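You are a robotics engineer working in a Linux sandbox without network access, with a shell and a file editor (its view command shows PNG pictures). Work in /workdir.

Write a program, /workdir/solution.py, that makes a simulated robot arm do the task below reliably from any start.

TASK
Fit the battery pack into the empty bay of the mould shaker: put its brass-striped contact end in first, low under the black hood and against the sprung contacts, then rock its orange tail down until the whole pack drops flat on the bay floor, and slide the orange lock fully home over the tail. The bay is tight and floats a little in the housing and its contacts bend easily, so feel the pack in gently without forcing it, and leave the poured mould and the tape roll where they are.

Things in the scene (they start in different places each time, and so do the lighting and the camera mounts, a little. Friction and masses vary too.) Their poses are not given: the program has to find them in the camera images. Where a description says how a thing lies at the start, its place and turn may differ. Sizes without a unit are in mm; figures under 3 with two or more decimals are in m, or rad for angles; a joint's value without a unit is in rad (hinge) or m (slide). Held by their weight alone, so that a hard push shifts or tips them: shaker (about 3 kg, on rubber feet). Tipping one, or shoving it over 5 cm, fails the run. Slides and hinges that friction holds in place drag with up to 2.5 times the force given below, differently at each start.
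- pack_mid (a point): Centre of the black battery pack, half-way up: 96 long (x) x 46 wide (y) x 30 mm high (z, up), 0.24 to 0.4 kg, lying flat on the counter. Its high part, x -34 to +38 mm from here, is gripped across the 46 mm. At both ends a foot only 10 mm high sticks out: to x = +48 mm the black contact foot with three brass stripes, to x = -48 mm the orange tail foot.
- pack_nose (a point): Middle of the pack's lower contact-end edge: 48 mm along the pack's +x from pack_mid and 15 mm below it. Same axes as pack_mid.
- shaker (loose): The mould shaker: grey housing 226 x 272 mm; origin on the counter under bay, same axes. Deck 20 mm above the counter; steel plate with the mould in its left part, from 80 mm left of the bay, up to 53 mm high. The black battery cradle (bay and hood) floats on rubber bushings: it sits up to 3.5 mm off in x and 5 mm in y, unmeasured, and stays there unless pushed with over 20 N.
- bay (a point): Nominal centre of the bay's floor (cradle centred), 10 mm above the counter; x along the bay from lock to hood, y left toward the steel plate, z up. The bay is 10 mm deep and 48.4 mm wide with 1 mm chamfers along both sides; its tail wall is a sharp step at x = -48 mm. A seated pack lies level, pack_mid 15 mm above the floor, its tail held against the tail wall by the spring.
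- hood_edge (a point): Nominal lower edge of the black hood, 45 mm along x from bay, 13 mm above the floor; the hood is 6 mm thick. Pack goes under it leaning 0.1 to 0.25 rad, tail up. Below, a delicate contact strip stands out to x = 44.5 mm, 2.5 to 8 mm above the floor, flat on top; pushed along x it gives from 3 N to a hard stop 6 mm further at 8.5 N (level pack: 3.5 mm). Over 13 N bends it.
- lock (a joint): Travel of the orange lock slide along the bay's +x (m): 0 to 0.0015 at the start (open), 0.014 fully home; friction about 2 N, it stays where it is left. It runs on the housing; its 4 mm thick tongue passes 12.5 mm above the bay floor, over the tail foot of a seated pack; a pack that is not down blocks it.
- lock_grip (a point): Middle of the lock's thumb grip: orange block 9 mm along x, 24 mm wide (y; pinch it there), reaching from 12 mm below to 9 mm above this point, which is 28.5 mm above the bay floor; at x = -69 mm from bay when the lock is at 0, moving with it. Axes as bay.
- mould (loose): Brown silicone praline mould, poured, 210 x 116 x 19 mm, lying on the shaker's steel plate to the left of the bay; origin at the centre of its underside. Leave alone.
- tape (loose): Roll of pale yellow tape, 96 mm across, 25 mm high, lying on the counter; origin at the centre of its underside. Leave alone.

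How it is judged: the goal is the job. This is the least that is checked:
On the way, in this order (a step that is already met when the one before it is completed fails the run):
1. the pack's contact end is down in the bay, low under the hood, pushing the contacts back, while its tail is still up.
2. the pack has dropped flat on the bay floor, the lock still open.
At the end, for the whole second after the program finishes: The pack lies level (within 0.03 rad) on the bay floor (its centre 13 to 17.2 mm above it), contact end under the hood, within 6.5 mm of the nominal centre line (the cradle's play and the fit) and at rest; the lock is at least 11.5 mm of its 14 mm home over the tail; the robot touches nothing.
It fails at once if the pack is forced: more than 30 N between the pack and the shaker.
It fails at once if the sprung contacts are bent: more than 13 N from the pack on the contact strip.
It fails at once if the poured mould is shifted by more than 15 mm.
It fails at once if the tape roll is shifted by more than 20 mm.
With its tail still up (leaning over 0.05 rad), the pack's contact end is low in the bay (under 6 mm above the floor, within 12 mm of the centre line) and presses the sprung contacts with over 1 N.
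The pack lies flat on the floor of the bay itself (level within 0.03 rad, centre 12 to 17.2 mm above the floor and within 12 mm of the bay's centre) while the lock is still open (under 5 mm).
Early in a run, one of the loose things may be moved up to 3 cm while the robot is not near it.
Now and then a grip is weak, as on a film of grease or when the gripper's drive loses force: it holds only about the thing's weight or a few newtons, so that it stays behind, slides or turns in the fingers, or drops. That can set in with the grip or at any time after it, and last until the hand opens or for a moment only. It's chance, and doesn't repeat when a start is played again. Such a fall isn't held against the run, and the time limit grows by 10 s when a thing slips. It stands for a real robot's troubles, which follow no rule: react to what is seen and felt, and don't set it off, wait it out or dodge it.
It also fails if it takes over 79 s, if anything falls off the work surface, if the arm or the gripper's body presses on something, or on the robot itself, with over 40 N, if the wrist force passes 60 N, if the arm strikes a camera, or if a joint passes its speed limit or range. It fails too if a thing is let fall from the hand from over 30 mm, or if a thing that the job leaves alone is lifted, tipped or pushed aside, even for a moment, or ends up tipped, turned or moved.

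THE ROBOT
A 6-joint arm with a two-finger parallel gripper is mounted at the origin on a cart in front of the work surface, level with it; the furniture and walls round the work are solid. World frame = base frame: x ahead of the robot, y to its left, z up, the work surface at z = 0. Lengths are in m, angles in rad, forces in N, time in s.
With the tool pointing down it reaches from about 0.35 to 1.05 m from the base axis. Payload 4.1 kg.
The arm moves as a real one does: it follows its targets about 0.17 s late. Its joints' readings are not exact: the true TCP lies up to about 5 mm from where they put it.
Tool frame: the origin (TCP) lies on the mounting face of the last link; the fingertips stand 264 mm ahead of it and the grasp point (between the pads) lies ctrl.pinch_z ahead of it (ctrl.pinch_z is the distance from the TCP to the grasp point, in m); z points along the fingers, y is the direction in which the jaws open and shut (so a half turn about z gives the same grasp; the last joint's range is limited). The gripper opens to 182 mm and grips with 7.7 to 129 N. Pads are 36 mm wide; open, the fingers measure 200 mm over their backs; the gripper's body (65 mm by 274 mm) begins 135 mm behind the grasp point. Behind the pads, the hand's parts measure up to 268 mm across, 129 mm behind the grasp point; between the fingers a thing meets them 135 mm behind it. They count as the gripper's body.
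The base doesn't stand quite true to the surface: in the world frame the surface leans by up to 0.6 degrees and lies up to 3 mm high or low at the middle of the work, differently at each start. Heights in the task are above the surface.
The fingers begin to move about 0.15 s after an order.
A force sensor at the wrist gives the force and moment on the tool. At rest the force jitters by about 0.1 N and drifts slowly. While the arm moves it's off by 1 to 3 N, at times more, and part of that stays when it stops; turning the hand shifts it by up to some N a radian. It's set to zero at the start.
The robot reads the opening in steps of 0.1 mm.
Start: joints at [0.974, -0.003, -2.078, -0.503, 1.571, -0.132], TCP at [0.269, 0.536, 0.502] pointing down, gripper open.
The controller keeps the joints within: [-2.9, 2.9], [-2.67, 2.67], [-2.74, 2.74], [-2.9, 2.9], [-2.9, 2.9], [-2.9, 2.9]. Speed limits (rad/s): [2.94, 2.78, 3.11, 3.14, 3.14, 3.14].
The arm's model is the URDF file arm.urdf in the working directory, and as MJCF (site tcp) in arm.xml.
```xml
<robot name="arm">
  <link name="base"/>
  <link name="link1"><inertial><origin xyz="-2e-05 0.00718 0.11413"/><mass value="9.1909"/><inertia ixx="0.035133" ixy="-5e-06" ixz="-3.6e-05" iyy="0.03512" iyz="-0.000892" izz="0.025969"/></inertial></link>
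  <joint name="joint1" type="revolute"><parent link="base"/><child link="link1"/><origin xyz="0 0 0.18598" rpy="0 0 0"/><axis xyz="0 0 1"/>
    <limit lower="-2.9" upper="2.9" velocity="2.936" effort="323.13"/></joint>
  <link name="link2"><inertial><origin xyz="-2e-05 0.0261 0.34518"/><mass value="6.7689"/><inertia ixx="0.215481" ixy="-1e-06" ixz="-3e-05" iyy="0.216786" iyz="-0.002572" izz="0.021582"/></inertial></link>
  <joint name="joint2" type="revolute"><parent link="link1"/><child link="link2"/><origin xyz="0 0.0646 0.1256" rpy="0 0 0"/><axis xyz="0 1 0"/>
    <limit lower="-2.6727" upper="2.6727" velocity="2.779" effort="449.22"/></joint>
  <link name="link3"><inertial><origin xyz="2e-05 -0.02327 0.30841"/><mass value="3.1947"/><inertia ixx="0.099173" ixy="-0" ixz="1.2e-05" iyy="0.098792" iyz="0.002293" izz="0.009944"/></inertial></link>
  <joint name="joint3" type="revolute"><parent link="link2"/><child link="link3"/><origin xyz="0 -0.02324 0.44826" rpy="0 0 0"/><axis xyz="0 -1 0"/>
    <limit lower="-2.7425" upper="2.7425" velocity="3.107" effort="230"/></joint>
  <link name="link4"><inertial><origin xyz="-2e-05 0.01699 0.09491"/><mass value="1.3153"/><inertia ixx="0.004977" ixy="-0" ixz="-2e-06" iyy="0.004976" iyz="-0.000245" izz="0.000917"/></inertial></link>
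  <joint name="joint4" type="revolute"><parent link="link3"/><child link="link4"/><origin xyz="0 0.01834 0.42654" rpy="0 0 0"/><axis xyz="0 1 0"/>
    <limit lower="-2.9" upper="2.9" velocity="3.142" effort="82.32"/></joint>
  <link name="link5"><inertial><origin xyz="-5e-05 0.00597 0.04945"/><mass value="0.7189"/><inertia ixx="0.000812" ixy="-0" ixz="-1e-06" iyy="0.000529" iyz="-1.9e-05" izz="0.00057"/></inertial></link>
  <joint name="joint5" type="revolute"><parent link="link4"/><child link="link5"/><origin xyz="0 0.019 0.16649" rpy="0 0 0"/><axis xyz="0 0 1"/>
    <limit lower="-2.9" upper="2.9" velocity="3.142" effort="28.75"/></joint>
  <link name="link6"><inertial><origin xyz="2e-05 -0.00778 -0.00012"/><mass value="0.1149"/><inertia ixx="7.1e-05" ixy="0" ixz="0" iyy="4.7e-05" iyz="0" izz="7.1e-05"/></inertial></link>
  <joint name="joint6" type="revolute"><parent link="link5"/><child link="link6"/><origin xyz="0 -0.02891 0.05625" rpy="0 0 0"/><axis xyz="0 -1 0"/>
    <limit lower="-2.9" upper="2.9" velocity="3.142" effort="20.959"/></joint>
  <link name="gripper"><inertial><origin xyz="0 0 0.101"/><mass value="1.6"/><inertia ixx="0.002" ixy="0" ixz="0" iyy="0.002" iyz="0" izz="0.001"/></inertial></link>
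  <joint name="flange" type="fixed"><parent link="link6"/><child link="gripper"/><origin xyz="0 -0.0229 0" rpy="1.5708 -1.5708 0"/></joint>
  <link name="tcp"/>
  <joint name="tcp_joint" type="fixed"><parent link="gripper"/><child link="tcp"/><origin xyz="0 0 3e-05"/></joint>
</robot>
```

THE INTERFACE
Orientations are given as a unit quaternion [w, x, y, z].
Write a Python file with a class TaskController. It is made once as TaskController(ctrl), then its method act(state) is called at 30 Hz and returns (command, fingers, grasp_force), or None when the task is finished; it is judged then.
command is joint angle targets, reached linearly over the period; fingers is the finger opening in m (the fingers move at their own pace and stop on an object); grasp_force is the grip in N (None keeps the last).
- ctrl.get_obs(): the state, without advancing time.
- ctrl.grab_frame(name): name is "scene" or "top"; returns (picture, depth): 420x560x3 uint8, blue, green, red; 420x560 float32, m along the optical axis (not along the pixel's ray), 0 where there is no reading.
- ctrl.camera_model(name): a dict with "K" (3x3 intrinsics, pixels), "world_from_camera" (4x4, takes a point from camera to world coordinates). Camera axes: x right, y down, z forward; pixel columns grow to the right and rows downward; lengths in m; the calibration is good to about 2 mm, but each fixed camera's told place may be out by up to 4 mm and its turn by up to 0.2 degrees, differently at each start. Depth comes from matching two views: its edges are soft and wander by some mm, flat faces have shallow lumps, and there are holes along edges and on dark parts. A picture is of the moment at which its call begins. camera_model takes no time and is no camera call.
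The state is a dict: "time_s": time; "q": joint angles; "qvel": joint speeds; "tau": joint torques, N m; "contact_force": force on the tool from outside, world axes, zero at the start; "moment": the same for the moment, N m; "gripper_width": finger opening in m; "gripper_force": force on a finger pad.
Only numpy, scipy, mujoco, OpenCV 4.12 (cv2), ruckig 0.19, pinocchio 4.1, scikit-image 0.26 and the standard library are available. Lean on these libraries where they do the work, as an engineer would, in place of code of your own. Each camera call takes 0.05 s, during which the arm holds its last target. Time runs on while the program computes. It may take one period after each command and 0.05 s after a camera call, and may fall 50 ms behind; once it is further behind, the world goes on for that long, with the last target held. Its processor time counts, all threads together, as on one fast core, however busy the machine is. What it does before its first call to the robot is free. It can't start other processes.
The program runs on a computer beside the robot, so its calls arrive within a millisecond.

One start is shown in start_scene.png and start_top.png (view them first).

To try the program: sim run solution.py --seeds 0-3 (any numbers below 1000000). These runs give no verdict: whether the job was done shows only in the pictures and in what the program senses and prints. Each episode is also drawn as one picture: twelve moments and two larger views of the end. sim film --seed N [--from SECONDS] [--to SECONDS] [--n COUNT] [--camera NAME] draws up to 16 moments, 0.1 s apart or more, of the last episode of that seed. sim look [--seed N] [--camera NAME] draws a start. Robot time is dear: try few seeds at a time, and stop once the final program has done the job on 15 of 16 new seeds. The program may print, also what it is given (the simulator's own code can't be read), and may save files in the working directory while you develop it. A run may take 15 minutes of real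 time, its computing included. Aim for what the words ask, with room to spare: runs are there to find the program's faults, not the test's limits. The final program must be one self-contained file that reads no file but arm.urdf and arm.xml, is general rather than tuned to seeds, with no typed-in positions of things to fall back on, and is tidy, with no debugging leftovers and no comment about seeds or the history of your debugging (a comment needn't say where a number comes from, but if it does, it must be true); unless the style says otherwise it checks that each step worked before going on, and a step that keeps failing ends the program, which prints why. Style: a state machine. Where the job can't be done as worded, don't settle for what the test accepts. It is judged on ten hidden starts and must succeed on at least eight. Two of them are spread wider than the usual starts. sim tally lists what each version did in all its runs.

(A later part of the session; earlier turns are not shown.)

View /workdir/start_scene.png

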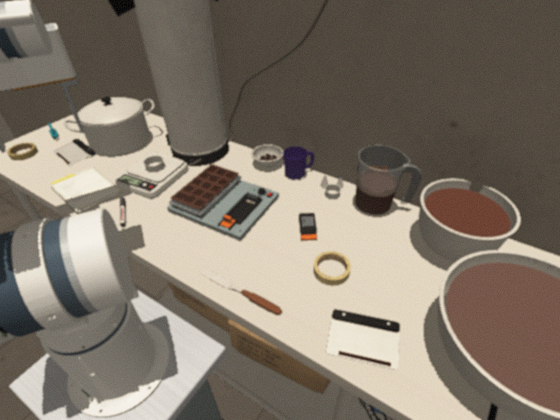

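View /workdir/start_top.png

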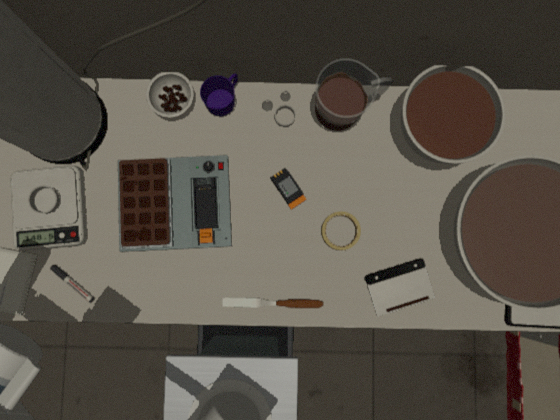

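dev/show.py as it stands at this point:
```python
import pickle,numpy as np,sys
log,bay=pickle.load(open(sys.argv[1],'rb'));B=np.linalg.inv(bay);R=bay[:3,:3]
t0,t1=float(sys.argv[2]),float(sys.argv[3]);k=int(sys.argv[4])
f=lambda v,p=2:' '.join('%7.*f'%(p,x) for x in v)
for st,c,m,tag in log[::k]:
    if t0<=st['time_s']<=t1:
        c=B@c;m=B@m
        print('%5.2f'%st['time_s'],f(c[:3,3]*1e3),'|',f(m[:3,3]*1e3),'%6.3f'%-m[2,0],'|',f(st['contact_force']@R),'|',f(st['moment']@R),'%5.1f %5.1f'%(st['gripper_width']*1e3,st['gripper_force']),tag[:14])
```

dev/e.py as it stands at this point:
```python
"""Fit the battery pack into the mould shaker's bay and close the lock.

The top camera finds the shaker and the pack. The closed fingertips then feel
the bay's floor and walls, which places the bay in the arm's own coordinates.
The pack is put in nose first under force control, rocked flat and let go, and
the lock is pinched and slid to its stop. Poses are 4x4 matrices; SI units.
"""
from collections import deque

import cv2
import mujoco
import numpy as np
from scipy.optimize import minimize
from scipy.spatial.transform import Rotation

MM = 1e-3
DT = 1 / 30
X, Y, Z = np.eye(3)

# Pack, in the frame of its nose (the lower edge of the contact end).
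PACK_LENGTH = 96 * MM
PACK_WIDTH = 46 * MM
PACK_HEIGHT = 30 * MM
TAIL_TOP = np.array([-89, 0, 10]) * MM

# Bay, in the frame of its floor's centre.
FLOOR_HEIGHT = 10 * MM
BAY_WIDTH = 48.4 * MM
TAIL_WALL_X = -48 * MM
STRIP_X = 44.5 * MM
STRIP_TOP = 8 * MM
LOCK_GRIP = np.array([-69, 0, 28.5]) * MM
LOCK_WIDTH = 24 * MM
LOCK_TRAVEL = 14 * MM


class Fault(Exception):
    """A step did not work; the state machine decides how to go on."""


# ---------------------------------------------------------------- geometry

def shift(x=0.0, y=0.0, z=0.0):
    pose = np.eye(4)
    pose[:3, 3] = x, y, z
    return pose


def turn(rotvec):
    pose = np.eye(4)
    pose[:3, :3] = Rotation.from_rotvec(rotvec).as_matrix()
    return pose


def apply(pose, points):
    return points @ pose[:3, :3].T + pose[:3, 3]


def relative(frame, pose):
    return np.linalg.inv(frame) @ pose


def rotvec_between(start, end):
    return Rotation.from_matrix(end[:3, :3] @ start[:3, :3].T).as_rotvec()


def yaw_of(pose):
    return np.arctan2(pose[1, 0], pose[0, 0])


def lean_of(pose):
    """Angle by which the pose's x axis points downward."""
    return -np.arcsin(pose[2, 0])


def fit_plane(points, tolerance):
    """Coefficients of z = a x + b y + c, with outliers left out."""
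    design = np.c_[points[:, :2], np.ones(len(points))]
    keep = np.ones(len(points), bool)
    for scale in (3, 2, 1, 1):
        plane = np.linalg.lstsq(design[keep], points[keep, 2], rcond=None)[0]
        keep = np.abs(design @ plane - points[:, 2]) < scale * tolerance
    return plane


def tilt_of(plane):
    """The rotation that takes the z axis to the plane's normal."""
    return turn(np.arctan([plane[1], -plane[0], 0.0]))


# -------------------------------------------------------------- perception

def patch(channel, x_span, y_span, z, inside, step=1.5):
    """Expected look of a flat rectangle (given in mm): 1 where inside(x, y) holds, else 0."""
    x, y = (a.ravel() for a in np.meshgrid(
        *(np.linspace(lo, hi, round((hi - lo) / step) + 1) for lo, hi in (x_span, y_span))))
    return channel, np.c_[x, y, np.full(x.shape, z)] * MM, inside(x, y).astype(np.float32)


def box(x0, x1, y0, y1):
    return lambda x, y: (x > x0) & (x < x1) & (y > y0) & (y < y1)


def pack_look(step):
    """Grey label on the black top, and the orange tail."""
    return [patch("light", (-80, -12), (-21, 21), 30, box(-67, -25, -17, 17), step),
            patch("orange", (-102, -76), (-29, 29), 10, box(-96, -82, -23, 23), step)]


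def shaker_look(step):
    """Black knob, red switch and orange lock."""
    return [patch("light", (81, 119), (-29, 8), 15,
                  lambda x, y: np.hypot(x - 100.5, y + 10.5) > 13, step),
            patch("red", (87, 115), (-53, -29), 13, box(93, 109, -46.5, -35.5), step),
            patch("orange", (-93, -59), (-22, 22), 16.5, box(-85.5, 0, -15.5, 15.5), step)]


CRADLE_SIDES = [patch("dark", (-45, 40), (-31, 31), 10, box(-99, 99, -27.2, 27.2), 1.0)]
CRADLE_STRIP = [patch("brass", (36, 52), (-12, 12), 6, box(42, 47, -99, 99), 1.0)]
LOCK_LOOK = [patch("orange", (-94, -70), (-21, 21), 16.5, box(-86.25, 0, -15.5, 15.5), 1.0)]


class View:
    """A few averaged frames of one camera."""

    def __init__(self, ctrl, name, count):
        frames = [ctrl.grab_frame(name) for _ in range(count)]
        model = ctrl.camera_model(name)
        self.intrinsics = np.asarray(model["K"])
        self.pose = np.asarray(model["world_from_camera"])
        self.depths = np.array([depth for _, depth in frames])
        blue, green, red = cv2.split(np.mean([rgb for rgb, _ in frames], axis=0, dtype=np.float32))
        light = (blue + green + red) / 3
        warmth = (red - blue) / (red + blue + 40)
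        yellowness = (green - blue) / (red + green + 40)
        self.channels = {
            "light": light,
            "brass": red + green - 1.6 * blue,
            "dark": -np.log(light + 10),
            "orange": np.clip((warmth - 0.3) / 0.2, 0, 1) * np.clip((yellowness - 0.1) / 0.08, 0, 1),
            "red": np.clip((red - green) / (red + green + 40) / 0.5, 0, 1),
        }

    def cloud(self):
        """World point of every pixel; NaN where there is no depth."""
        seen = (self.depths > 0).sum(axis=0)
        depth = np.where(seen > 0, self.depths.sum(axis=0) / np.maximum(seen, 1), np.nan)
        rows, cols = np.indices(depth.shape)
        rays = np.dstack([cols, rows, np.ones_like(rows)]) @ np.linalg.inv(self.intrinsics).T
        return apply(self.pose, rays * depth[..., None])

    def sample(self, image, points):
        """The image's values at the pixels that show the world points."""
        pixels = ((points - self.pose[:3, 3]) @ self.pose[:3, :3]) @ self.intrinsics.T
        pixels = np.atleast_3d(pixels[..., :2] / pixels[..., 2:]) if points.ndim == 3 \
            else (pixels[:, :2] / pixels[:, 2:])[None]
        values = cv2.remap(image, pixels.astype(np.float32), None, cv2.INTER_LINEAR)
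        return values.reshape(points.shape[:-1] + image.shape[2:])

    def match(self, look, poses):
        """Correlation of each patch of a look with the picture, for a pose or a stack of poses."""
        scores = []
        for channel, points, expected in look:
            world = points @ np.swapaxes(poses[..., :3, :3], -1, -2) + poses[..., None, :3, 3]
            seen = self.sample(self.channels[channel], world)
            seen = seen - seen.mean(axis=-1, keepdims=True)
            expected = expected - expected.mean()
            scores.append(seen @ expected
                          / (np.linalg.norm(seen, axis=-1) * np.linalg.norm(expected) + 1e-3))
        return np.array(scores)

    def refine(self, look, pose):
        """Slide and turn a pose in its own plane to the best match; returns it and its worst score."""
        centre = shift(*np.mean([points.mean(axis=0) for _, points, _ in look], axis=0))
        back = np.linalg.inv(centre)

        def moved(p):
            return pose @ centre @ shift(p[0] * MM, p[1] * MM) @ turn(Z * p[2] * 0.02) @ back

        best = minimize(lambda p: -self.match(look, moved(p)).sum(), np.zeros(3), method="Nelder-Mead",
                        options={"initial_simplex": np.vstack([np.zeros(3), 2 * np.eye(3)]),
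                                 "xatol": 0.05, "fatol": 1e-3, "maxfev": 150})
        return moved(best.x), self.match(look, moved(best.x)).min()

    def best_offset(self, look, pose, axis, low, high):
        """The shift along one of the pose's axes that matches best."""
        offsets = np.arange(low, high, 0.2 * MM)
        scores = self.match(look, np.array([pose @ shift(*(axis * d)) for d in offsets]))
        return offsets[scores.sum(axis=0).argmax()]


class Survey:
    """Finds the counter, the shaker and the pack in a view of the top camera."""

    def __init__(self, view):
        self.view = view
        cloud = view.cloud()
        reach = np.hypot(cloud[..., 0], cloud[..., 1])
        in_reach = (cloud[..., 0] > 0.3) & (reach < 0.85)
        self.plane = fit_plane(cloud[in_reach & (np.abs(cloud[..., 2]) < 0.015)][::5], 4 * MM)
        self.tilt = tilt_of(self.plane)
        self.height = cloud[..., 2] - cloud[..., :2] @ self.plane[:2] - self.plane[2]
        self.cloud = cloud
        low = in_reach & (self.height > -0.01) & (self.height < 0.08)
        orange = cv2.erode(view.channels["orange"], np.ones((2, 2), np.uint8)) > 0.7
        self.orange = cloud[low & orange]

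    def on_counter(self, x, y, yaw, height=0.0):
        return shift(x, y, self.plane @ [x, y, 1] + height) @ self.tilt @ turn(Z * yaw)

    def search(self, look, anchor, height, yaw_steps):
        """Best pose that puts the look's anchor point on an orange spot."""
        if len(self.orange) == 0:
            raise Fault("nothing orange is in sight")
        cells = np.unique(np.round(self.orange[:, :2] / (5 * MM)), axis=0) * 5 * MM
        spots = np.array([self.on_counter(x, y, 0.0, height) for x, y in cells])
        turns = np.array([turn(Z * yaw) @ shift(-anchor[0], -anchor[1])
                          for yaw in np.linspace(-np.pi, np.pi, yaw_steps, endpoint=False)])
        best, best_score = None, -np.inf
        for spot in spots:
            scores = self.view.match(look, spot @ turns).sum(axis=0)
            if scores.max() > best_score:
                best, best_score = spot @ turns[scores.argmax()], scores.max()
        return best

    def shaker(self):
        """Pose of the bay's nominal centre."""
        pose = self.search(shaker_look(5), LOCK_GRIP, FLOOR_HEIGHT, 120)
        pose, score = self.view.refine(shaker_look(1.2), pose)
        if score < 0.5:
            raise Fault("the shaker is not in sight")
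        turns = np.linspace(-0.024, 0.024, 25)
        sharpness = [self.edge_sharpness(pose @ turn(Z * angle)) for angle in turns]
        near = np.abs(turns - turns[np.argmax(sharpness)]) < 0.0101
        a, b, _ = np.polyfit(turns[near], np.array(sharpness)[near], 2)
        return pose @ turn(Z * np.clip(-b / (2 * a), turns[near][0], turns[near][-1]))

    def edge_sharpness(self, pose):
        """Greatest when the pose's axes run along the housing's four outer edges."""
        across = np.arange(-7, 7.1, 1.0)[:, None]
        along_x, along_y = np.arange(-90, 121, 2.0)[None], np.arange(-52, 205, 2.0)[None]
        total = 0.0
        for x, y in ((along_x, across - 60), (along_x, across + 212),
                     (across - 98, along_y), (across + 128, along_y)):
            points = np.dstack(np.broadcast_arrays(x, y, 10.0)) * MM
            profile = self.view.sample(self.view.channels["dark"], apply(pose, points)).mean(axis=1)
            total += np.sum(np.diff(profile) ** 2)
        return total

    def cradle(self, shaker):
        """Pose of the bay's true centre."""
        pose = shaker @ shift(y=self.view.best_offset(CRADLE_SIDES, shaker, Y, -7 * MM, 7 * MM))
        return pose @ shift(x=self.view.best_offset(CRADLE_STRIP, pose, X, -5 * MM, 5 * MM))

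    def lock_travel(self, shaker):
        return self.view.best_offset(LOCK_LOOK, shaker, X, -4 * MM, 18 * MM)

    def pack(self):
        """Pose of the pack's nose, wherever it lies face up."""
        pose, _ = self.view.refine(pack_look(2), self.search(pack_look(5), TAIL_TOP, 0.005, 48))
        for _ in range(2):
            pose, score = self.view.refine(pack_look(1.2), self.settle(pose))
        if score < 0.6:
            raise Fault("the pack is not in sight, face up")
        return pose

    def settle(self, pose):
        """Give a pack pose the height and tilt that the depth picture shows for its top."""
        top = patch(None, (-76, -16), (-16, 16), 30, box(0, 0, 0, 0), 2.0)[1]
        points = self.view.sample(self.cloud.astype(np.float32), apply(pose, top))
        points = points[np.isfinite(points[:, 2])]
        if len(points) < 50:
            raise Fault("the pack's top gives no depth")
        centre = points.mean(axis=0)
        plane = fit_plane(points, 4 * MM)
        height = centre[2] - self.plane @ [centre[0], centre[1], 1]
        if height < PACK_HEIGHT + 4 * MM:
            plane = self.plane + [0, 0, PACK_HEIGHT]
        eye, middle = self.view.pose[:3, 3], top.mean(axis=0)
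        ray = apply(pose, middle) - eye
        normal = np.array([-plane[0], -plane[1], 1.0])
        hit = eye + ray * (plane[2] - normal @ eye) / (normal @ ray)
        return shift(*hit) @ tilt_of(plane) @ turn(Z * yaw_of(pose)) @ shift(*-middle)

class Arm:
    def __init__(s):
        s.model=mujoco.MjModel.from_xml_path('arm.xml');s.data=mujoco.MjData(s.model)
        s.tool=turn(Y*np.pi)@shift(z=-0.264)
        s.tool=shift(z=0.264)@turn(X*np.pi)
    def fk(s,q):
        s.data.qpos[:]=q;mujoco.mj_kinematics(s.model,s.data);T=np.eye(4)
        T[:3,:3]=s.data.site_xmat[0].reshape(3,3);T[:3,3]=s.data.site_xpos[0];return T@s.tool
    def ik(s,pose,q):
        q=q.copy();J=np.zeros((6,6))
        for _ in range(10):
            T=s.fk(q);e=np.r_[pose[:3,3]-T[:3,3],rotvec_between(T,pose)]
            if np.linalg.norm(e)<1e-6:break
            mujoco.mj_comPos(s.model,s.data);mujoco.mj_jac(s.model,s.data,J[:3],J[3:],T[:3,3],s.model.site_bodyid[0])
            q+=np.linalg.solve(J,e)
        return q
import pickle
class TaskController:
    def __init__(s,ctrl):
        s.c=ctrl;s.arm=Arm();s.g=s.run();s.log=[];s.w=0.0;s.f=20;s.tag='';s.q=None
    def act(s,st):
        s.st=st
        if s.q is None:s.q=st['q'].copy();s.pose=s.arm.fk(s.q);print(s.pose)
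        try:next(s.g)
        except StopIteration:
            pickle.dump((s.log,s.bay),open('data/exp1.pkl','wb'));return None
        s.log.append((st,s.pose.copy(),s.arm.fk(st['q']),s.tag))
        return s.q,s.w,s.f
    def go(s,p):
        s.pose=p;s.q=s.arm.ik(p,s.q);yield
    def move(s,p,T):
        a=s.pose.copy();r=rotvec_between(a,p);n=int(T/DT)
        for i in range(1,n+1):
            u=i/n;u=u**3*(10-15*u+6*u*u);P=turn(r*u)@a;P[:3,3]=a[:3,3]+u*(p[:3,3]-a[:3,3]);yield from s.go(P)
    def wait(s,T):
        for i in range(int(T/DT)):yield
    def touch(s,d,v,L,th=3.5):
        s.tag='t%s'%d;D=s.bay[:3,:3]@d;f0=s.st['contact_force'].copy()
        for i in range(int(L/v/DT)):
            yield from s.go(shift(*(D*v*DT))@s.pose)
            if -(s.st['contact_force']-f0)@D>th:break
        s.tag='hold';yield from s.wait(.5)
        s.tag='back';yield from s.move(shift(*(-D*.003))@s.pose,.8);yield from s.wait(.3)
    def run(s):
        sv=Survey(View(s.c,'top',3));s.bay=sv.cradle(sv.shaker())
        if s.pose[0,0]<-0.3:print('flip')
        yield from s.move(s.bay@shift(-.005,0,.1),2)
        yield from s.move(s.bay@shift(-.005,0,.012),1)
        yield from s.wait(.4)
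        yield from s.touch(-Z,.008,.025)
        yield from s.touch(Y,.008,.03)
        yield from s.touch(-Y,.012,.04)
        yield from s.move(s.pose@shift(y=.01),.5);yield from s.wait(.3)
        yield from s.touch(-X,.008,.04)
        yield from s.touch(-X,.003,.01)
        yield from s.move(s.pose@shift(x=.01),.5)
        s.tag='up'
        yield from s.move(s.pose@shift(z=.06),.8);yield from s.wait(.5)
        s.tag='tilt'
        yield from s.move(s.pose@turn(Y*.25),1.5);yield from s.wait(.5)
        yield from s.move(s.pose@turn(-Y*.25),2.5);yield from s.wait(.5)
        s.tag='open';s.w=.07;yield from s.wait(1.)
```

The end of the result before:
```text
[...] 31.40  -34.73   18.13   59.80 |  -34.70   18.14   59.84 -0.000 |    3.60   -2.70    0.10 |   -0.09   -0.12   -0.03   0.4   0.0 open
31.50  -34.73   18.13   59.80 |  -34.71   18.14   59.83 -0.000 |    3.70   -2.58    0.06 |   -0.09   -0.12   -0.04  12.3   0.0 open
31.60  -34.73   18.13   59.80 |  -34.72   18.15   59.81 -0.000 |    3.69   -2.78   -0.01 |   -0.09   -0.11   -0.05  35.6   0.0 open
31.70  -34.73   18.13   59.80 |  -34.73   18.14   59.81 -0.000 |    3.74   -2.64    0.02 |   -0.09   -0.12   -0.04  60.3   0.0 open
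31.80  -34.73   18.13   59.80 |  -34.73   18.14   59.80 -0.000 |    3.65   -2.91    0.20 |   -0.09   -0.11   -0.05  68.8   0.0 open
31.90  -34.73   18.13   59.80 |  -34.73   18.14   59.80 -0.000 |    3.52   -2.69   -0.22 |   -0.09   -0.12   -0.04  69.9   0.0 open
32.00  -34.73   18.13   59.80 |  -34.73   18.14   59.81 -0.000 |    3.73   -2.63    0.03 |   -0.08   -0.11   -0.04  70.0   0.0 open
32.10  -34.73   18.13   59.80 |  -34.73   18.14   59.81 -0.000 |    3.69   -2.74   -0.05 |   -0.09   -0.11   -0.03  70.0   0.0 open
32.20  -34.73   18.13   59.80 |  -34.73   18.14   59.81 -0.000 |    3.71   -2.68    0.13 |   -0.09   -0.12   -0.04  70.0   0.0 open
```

```bash
cd /workdir; python dev/show.py data/exp1.pkl 11 21 4 | cut -c1-150; cat > dev/id.py <<'E'
exec(open('dev/e.py').read())
log,bay=pickle.load(open('data/exp1.pkl','rb'))
a=Arm();q=log[0][0]['q'];C=[];G=[]
for st,c,m,tag in log:
    q=a.ik(c,q);C.append(q)
    a.data.qpos[:]=st['q'];a.data.qvel[:]=0;mujoco.mj_forward(a.model,a.data);G.append(a.data.qfrc_bias.copy())
C=np.array(C);G=np.array(G);t=np.array([l[0]['time_s'] for l in log]);Q=np.array([l[0]['q'] for l in log]);V=np.array([l[0]['qvel'] for l in log]);T=np.array([l[0]['tau'] for l in log])
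np.savez('data/j1.npz',C=C,G=G,t=t,Q=Q,V=V,T=T)
W=2200;H=230
img=np.full((H*6,W,3),255,'u1')
def pl(j,y,sc,col):
    p=np.c_[t/t[-1]*W,H*j+H/2-np.clip(y/sc,-1,1)*H/2].astype(np.int32);cv2.polylines(img,[p],False,col,1,cv2.LINE_AA)
for j in range(6):
    pl(j,t*0,1,(200,200,200));pl(j,np.roll(C[:,j],6)-Q[:,j],.015,(255,0,0));sc=np.abs((T-G)[t>4,j]).max();pl(j,(T-G)[:,j],sc,(0,0,255));pl(j,V[:,j],.05,(0,160,0))
    cv2.putText(img,'j%d err blue .015, vel green .05, tau red %.1f'%(j+1,sc),(5,H*j+15),0,.5,(0,0,0))
cv2.imwrite('pics/j.png',img)
E
python dev/id.py
```

View /workdir/pics/j.png

View /workdir/pics/film_7_0.png

```text
11.10   -5.00    5.13   -0.20 |   -4.21   11.91    0.21 -0.001 |    3.49   -3.00   -0.13 |   -0.06   -0.10   -0.04   0.4   0.0 hold
11.23   -5.00    5.13   -0.20 |   -3.48    8.71    0.23 -0.001 |    3.22   -2.19   -0.09 |   -0.10   -0.10   -0.05   0.4   0.0 hold
11.37   -5.00    5.13   -0.20 |   -2.92    6.10    0.24 -0.001 |    3.17   -2.87   -0.10 |   -0.10   -0.11   -0.04   0.4   0.0 hold
11.50   -5.00    5.13   -0.20 |   -3.16    4.81    0.00 -0.001 |    3.60   -2.68   -0.70 |   -0.10   -0.13   -0.04   0.4   0.0 hold
11.63   -5.00    5.18   -0.20 |   -5.07    4.65   -0.95  0.002 |    3.26   -2.81    0.56 |   -0.07   -0.10   -0.04   0.4   0.0 back
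11.77   -5.00    5.59   -0.20 |   -5.68    4.87   -1.24  0.003 |    3.62   -2.81   -0.08 |   -0.08   -0.13   -0.04   0.4   0.0 back
11.90   -5.00    6.40   -0.20 |   -5.79    4.99   -1.29  0.003 |    3.85   -2.64   -0.17 |   -0.09   -0.12   -0.04   0.4   0.0 back
12.03   -5.00    7.31   -0.20 |   -5.80    5.05   -1.29  0.003 |    3.85   -2.76   -0.14 |   -0.09   -0.12   -0.05   0.4   0.0 back
12.17   -5.00    7.94   -0.20 |   -5.79    5.08   -1.29  0.003 |    3.69   -2.63   -0.34 |   -0.09   -0.12   -0.04   0.4   0.0 back
12.30   -5.00    8.13   -0.20 |   -5.50    5.11   -0.81  0.002 |    3.37   -2.42   -0.15 |   -0.09   -0.12   -0.03   0.4   0.0 back
12.43   -5.00    8.13   -0.20 |   -5.42    5.13   -0.69  0.002 |    3.29   -2.41    0.03 |   -0.08   -0.11   -0.04   0.4   0.0 back
12.57   -5.00    8.13   -0.20 |   -5.10    5.80   -0.37  0.001 |    3.51   -2.07   -0.07 |   -0.10   -0.12   -0.04   0.4   0.0 back
12.70   -5.00    8.33   -0.20 |   -5.40    7.15   -0.38  0.001 |    3.63   -2.74   -0.09 |   -0.08   -0.11   -0.04   0.4   0.0 back
12.83   -5.00   11.31   -0.20 |   -5.57    7.94   -0.38  0.001 |    3.53   -2.72    0.17 |   -0.10   -0.11   -0.05   0.4   0.0 back
12.97   -5.00   16.03   -0.20 |   -5.99    9.79   -0.39  0.001 |    3.98   -3.24    0.50 |   -0.13   -0.13   -0.04   0.4   0.0 back
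13.10   -5.00   18.11   -0.20 |   -6.85   13.25   -0.43  0.001 |    6.29  -17.20   -4.33 |   -4.15   -0.81   -0.10   0.4   6.9 back
13.23   -5.00   18.13   -0.20 |   -7.54   16.26   -0.44  0.001 |    5.78  -13.94   -3.07 |   -3.25   -0.73   -0.13   0.4   5.5 back
13.37   -5.00   18.13   -0.20 |   -7.80   17.32   -0.45  0.001 |    5.04  -12.49   -2.19 |   -2.83   -0.59   -0.13   0.4   4.8 back
13.50   -5.53   18.13   -0.20 |   -7.83   17.47   -0.44  0.001 |    5.09  -12.65   -2.25 |   -2.85   -0.60   -0.13   0.4   4.8 t[-1. -0. -0.]
13.63   -6.60   18.13   -0.20 |   -7.84   17.48   -0.45  0.001 |    5.16  -12.90   -2.24 |   -2.94   -0.62   -0.13   0.4   5.0 t[-1. -0. -0.]
13.77   -7.67   18.13   -0.20 |   -7.84   17.50   -0.45  0.001 |    5.28  -13.57   -2.39 |   -3.15   -0.68   -0.13   0.4   5.3 t[-1. -0. -0.]
13.90   -8.73   18.13   -0.20 |   -7.86   17.60   -0.45  0.001 |    5.13  -13.24   -2.24 |   -3.01   -0.63   -0.13   0.4   5.1 t[-1. -0. -0.]
14.03   -9.80   18.13   -0.20 |   -7.88   17.69   -0.45  0.001 |    4.80  -11.88   -1.85 |   -2.68   -0.55   -0.12   0.4   4.5 t[-1. -0. -0.]
14.17  -10.87   18.13   -0.20 |   -7.85   17.81   -0.30  0.000 |    2.99  -10.87   -3.22 |   -2.50   -0.04   -0.11   0.4   4.2 t[-1. -0. -0.]
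14.30  -11.93   18.13   -0.20 |   -7.75   17.89    0.33 -0.002 |    4.64  -12.66   -3.63 |   -2.96   -0.42   -0.13   0.4   5.0 t[-1. -0. -0.]
14.43  -13.00   18.13   -0.20 |   -8.29   17.91    0.72 -0.003 |    6.40  -12.64   -3.24 |   -2.82   -0.90   -0.14   0.4   4.7 t[-1. -0. -0.]
14.57  -14.07   18.13   -0.20 |   -8.96   17.94    0.99 -0.004 |    7.16  -12.49   -1.71 |   -2.78   -1.09   -0.14   0.4   4.7 t[-1. -0. -0.]
14.70  -15.13   18.13   -0.20 |   -9.76   17.97    1.17 -0.004 |    7.67  -12.19   -1.29 |   -2.74   -1.21   -0.15   0.4   4.7 t[-1. -0. -0.]
14.83  -16.20   18.13   -0.20 |  -10.64   17.99    1.30 -0.005 |    7.41  -12.08   -0.82 |   -2.71   -1.26   -0.15   0.4   4.6 t[-1. -0. -0.]
14.97  -17.27   18.13   -0.20 |  -11.61   18.00    1.37 -0.005 |    7.63  -11.97    0.01 |   -2.69   -1.27   -0.16   0.4   4.6 t[-1. -0. -0.]
15.10  -18.33   18.13   -0.20 |  -12.62   18.01    1.41 -0.005 |    7.76  -11.49    0.27 |   -2.66   -1.27   -0.16   0.4   4.6 t[-1. -0. -0.]
15.23  -19.40   18.13   -0.20 |  -13.63   18.02    1.44 -0.005 |    8.14  -12.04    0.05 |   -2.65   -1.31   -0.17   0.4   4.5 t[-1. -0. -0.]
15.37  -20.47   18.13   -0.20 |  -14.68   18.03    1.46 -0.005 |    7.80  -11.78    0.04 |   -2.63   -1.30   -0.17   0.4   4.5 t[-1. -0. -0.]
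15.50  -21.53   18.13   -0.20 |  -15.75   18.04    1.45 -0.005 |    7.78  -11.88    0.47 |   -2.61   -1.24   -0.16   0.4   4.5 t[-1. -0. -0.]
15.63  -22.60   18.13   -0.20 |  -16.84   18.04    1.44 -0.005 |    7.99  -11.59    0.27 |   -2.59   -1.25   -0.16   0.4   4.4 t[-1. -0. -0.]
15.77  -23.67   18.13   -0.20 |  -17.92   18.05    1.43 -0.005 |    7.91  -11.49    0.46 |   -2.57   -1.23   -0.17   0.4   4.4 t[-1. -0. -0.]
15.90  -24.73   18.13   -0.20 |  -19.00   18.06    1.42 -0.005 |    7.78  -11.25    0.15 |   -2.54   -1.23   -0.18   0.4   4.4 t[-1. -0. -0.]
16.03  -25.80   18.13   -0.20 |  -20.08   18.06    1.41 -0.005 |    7.76  -11.26    0.46 |   -2.52   -1.21   -0.18   0.4   4.3 t[-1. -0. -0.]
16.17  -26.87   18.13   -0.20 |  -21.15   18.08    1.41 -0.005 |    7.51  -11.26    0.31 |   -2.51   -1.19   -0.17   0.4   4.3 t[-1. -0. -0.]
16.30  -27.93   18.13   -0.20 |  -22.23   18.08    1.40 -0.005 |    7.62  -11.34    0.17 |   -2.47   -1.18   -0.17   0.4   4.2 t[-1. -0. -0.]
16.43  -29.00   18.13   -0.20 |  -23.31   18.09    1.39 -0.005 |    7.11  -11.60    0.40 |   -2.45   -1.18   -0.18   0.4   4.2 t[-1. -0. -0.]
16.57  -30.07   18.13   -0.20 |  -24.38   18.10    1.38 -0.005 |    7.52  -10.64    0.28 |   -2.41   -1.18   -0.17   0.4   4.1 t[-1. -0. -0.]
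16.70  -31.13   18.13   -0.20 |  -25.47   18.11    1.37 -0.005 |    7.14  -10.62    0.10 |   -2.39   -1.15   -0.18   0.4   4.1 t[-1. -0. -0.]
16.83  -32.20   18.13   -0.20 |  -26.52   18.12    1.38 -0.005 |    7.41  -10.50   -0.00 |   -2.36   -1.17   -0.19   0.4   4.0 t[-1. -0. -0.]
16.97  -33.27   18.13   -0.20 |  -27.60   18.13    1.37 -0.005 |    7.31  -10.98    0.07 |   -2.33   -1.17   -0.18   0.4   4.0 t[-1. -0. -0.]
17.10  -34.33   18.13   -0.20 |  -28.69   18.14    1.35 -0.005 |    7.46  -10.16    0.63 |   -2.28   -1.10   -0.17   0.4   3.9 t[-1. -0. -0.]
17.23  -35.40   18.13   -0.20 |  -29.79   18.15    1.34 -0.005 |    7.18  -10.65    0.43 |   -2.26   -1.09   -0.18   0.4   3.8 t[-1. -0. -0.]
17.37  -36.47   18.13   -0.20 |  -30.87   18.16    1.33 -0.005 |    7.06  -10.41    0.02 |   -2.24   -1.07   -0.18   0.4   3.8 t[-1. -0. -0.]
17.50  -37.53   18.13   -0.20 |  -31.95   18.17    1.31 -0.005 |    6.83  -10.35    0.12 |   -2.20   -1.05   -0.18   0.4   3.7 t[-1. -0. -0.]
17.63  -38.60   18.13   -0.20 |  -33.04   18.19    1.30 -0.005 |    6.83   -9.78   -0.32 |   -2.15   -1.02   -0.17   0.4   3.6 t[-1. -0. -0.]
17.77  -39.67   18.13   -0.20 |  -34.12   18.20    1.29 -0.005 |    6.43   -9.87   -0.08 |   -2.10   -1.01   -0.17   0.4   3.6 t[-1. -0. -0.]
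17.90  -40.73   18.13   -0.20 |  -35.21   18.21    1.28 -0.005 |    6.67   -9.28    0.07 |   -2.06   -1.00   -0.18   0.4   3.5 t[-1. -0. -0.]
18.03  -40.73   18.13   -0.20 |  -35.80   18.30    1.51 -0.006 |   10.64   -7.09   -2.78 |   -1.35   -2.08   -0.12   0.4   5.0 hold
18.17  -40.73   18.13   -0.20 |  -36.15   18.43    1.59 -0.006 |   11.12   -5.85   -3.38 |   -1.08   -2.21   -0.12   0.4   5.1 hold
18.30  -40.73   18.13   -0.20 |  -36.23   18.46    1.59 -0.006 |   11.44   -6.06   -3.38 |   -1.07   -2.22   -0.12   0.4   5.1 hold
18.43  -40.73   18.13   -0.20 |  -36.23   18.46    1.60 -0.006 |   11.11   -6.07   -3.45 |   -1.08   -2.23   -0.13   0.4   5.1 back
18.57  -40.54   18.13   -0.20 |  -36.23   18.46    1.60 -0.006 |   11.13   -5.98   -3.40 |   -1.07   -2.24   -0.11   0.4   5.1 back
18.70  -39.91   18.13   -0.20 |  -36.23   18.46    1.60 -0.006 |   11.36   -6.06   -3.52 |   -1.07   -2.23   -0.13   0.4   5.1 back
18.83  -39.00   18.13   -0.20 |  -36.24   18.46    1.59 -0.006 |   11.07   -6.00   -3.35 |   -1.08   -2.23   -0.12   0.4   5.1 back
18.97  -38.19   18.13   -0.20 |  -36.23   18.46    1.60 -0.006 |   10.93   -5.89   -3.46 |   -1.07   -2.23   -0.12   0.4   5.1 back
19.10  -37.78   18.13   -0.20 |  -36.23   18.46    1.60 -0.006 |   11.36   -6.03   -3.49 |   -1.07   -2.23   -0.11   0.4   5.1 back
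19.23  -37.73   18.13   -0.20 |  -36.24   18.46    1.60 -0.006 |   11.16   -5.82   -3.22 |   -1.07   -2.23   -0.12   0.4   5.1 back
19.37  -37.73   18.13   -0.20 |  -36.24   18.46    1.60 -0.006 |   11.06   -6.12   -3.45 |   -1.07   -2.23   -0.12   0.4   5.1 back
19.50  -37.73   18.13   -0.20 |  -36.24   18.46    1.60 -0.006 |   11.09   -6.11   -3.42 |   -1.08   -2.23   -0.12   0.4   5.1 back
19.63  -38.13   18.13   -0.20 |  -36.23   18.46    1.60 -0.006 |   11.33   -5.89   -3.45 |   -1.07   -2.24   -0.12   0.4   5.1 t[-1. -0. -0.]
19.77  -38.53   18.13   -0.20 |  -36.23   18.46    1.60 -0.006 |   11.33   -6.01   -3.47 |   -1.08   -2.23   -0.12   0.4   5.1 t[-1. -0. -0.]
19.90  -38.93   18.13   -0.20 |  -36.23   18.46    1.60 -0.006 |   11.01   -6.01   -3.54 |   -1.07   -2.23   -0.12   0.4   5.1 t[-1. -0. -0.]
20.03  -39.33   18.13   -0.20 |  -36.24   18.46    1.60 -0.006 |   11.35   -6.11   -3.46 |   -1.06   -2.23   -0.13   0.4   5.1 t[-1. -0. -0.]
20.17  -39.73   18.13   -0.20 |  -36.23   18.46    1.60 -0.006 |   11.13   -6.03   -3.37 |   -1.07   -2.23   -0.13   0.4   5.1 t[-1. -0. -0.]
20.30  -40.13   18.13   -0.20 |  -36.23   18.46    1.60 -0.006 |   11.18   -6.12   -3.24 |   -1.08   -2.23   -0.12   0.4   5.1 t[-1. -0. -0.]
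20.43  -40.53   18.13   -0.20 |  -36.23   18.46    1.60 -0.006 |   11.39   -6.14   -3.48 |   -1.07   -2.24   -0.13   0.4   5.1 t[-1. -0. -0.]
20.57  -40.93   18.13   -0.20 |  -36.24   18.46    1.59 -0.006 |   11.21   -6.08   -3.52 |   -1.08   -2.23   -0.12   0.4   5.1 t[-1. -0. -0.]
20.70  -41.33   18.13   -0.20 |  -36.24   18.46    1.59 -0.006 |   11.22   -5.98   -3.51 |   -1.07   -2.23   -0.12   0.4   5.1 t[-1. -0. -0.]
20.83  -41.73   18.13   -0.20 |  -36.23   18.46    1.60 -0.006 |   11.19   -6.15   -3.11 |   -1.07   -2.22   -0.12   0.4   5.1 t[-1. -0. -0.]
20.97  -42.13   18.13   -0.20 |  -36.76   18.48    1.62 -0.006 |   12.15   -3.86   -3.46 |   -0.42   -2.49   -0.10   0.4   4.8 t[-1. -0. -0.]
```

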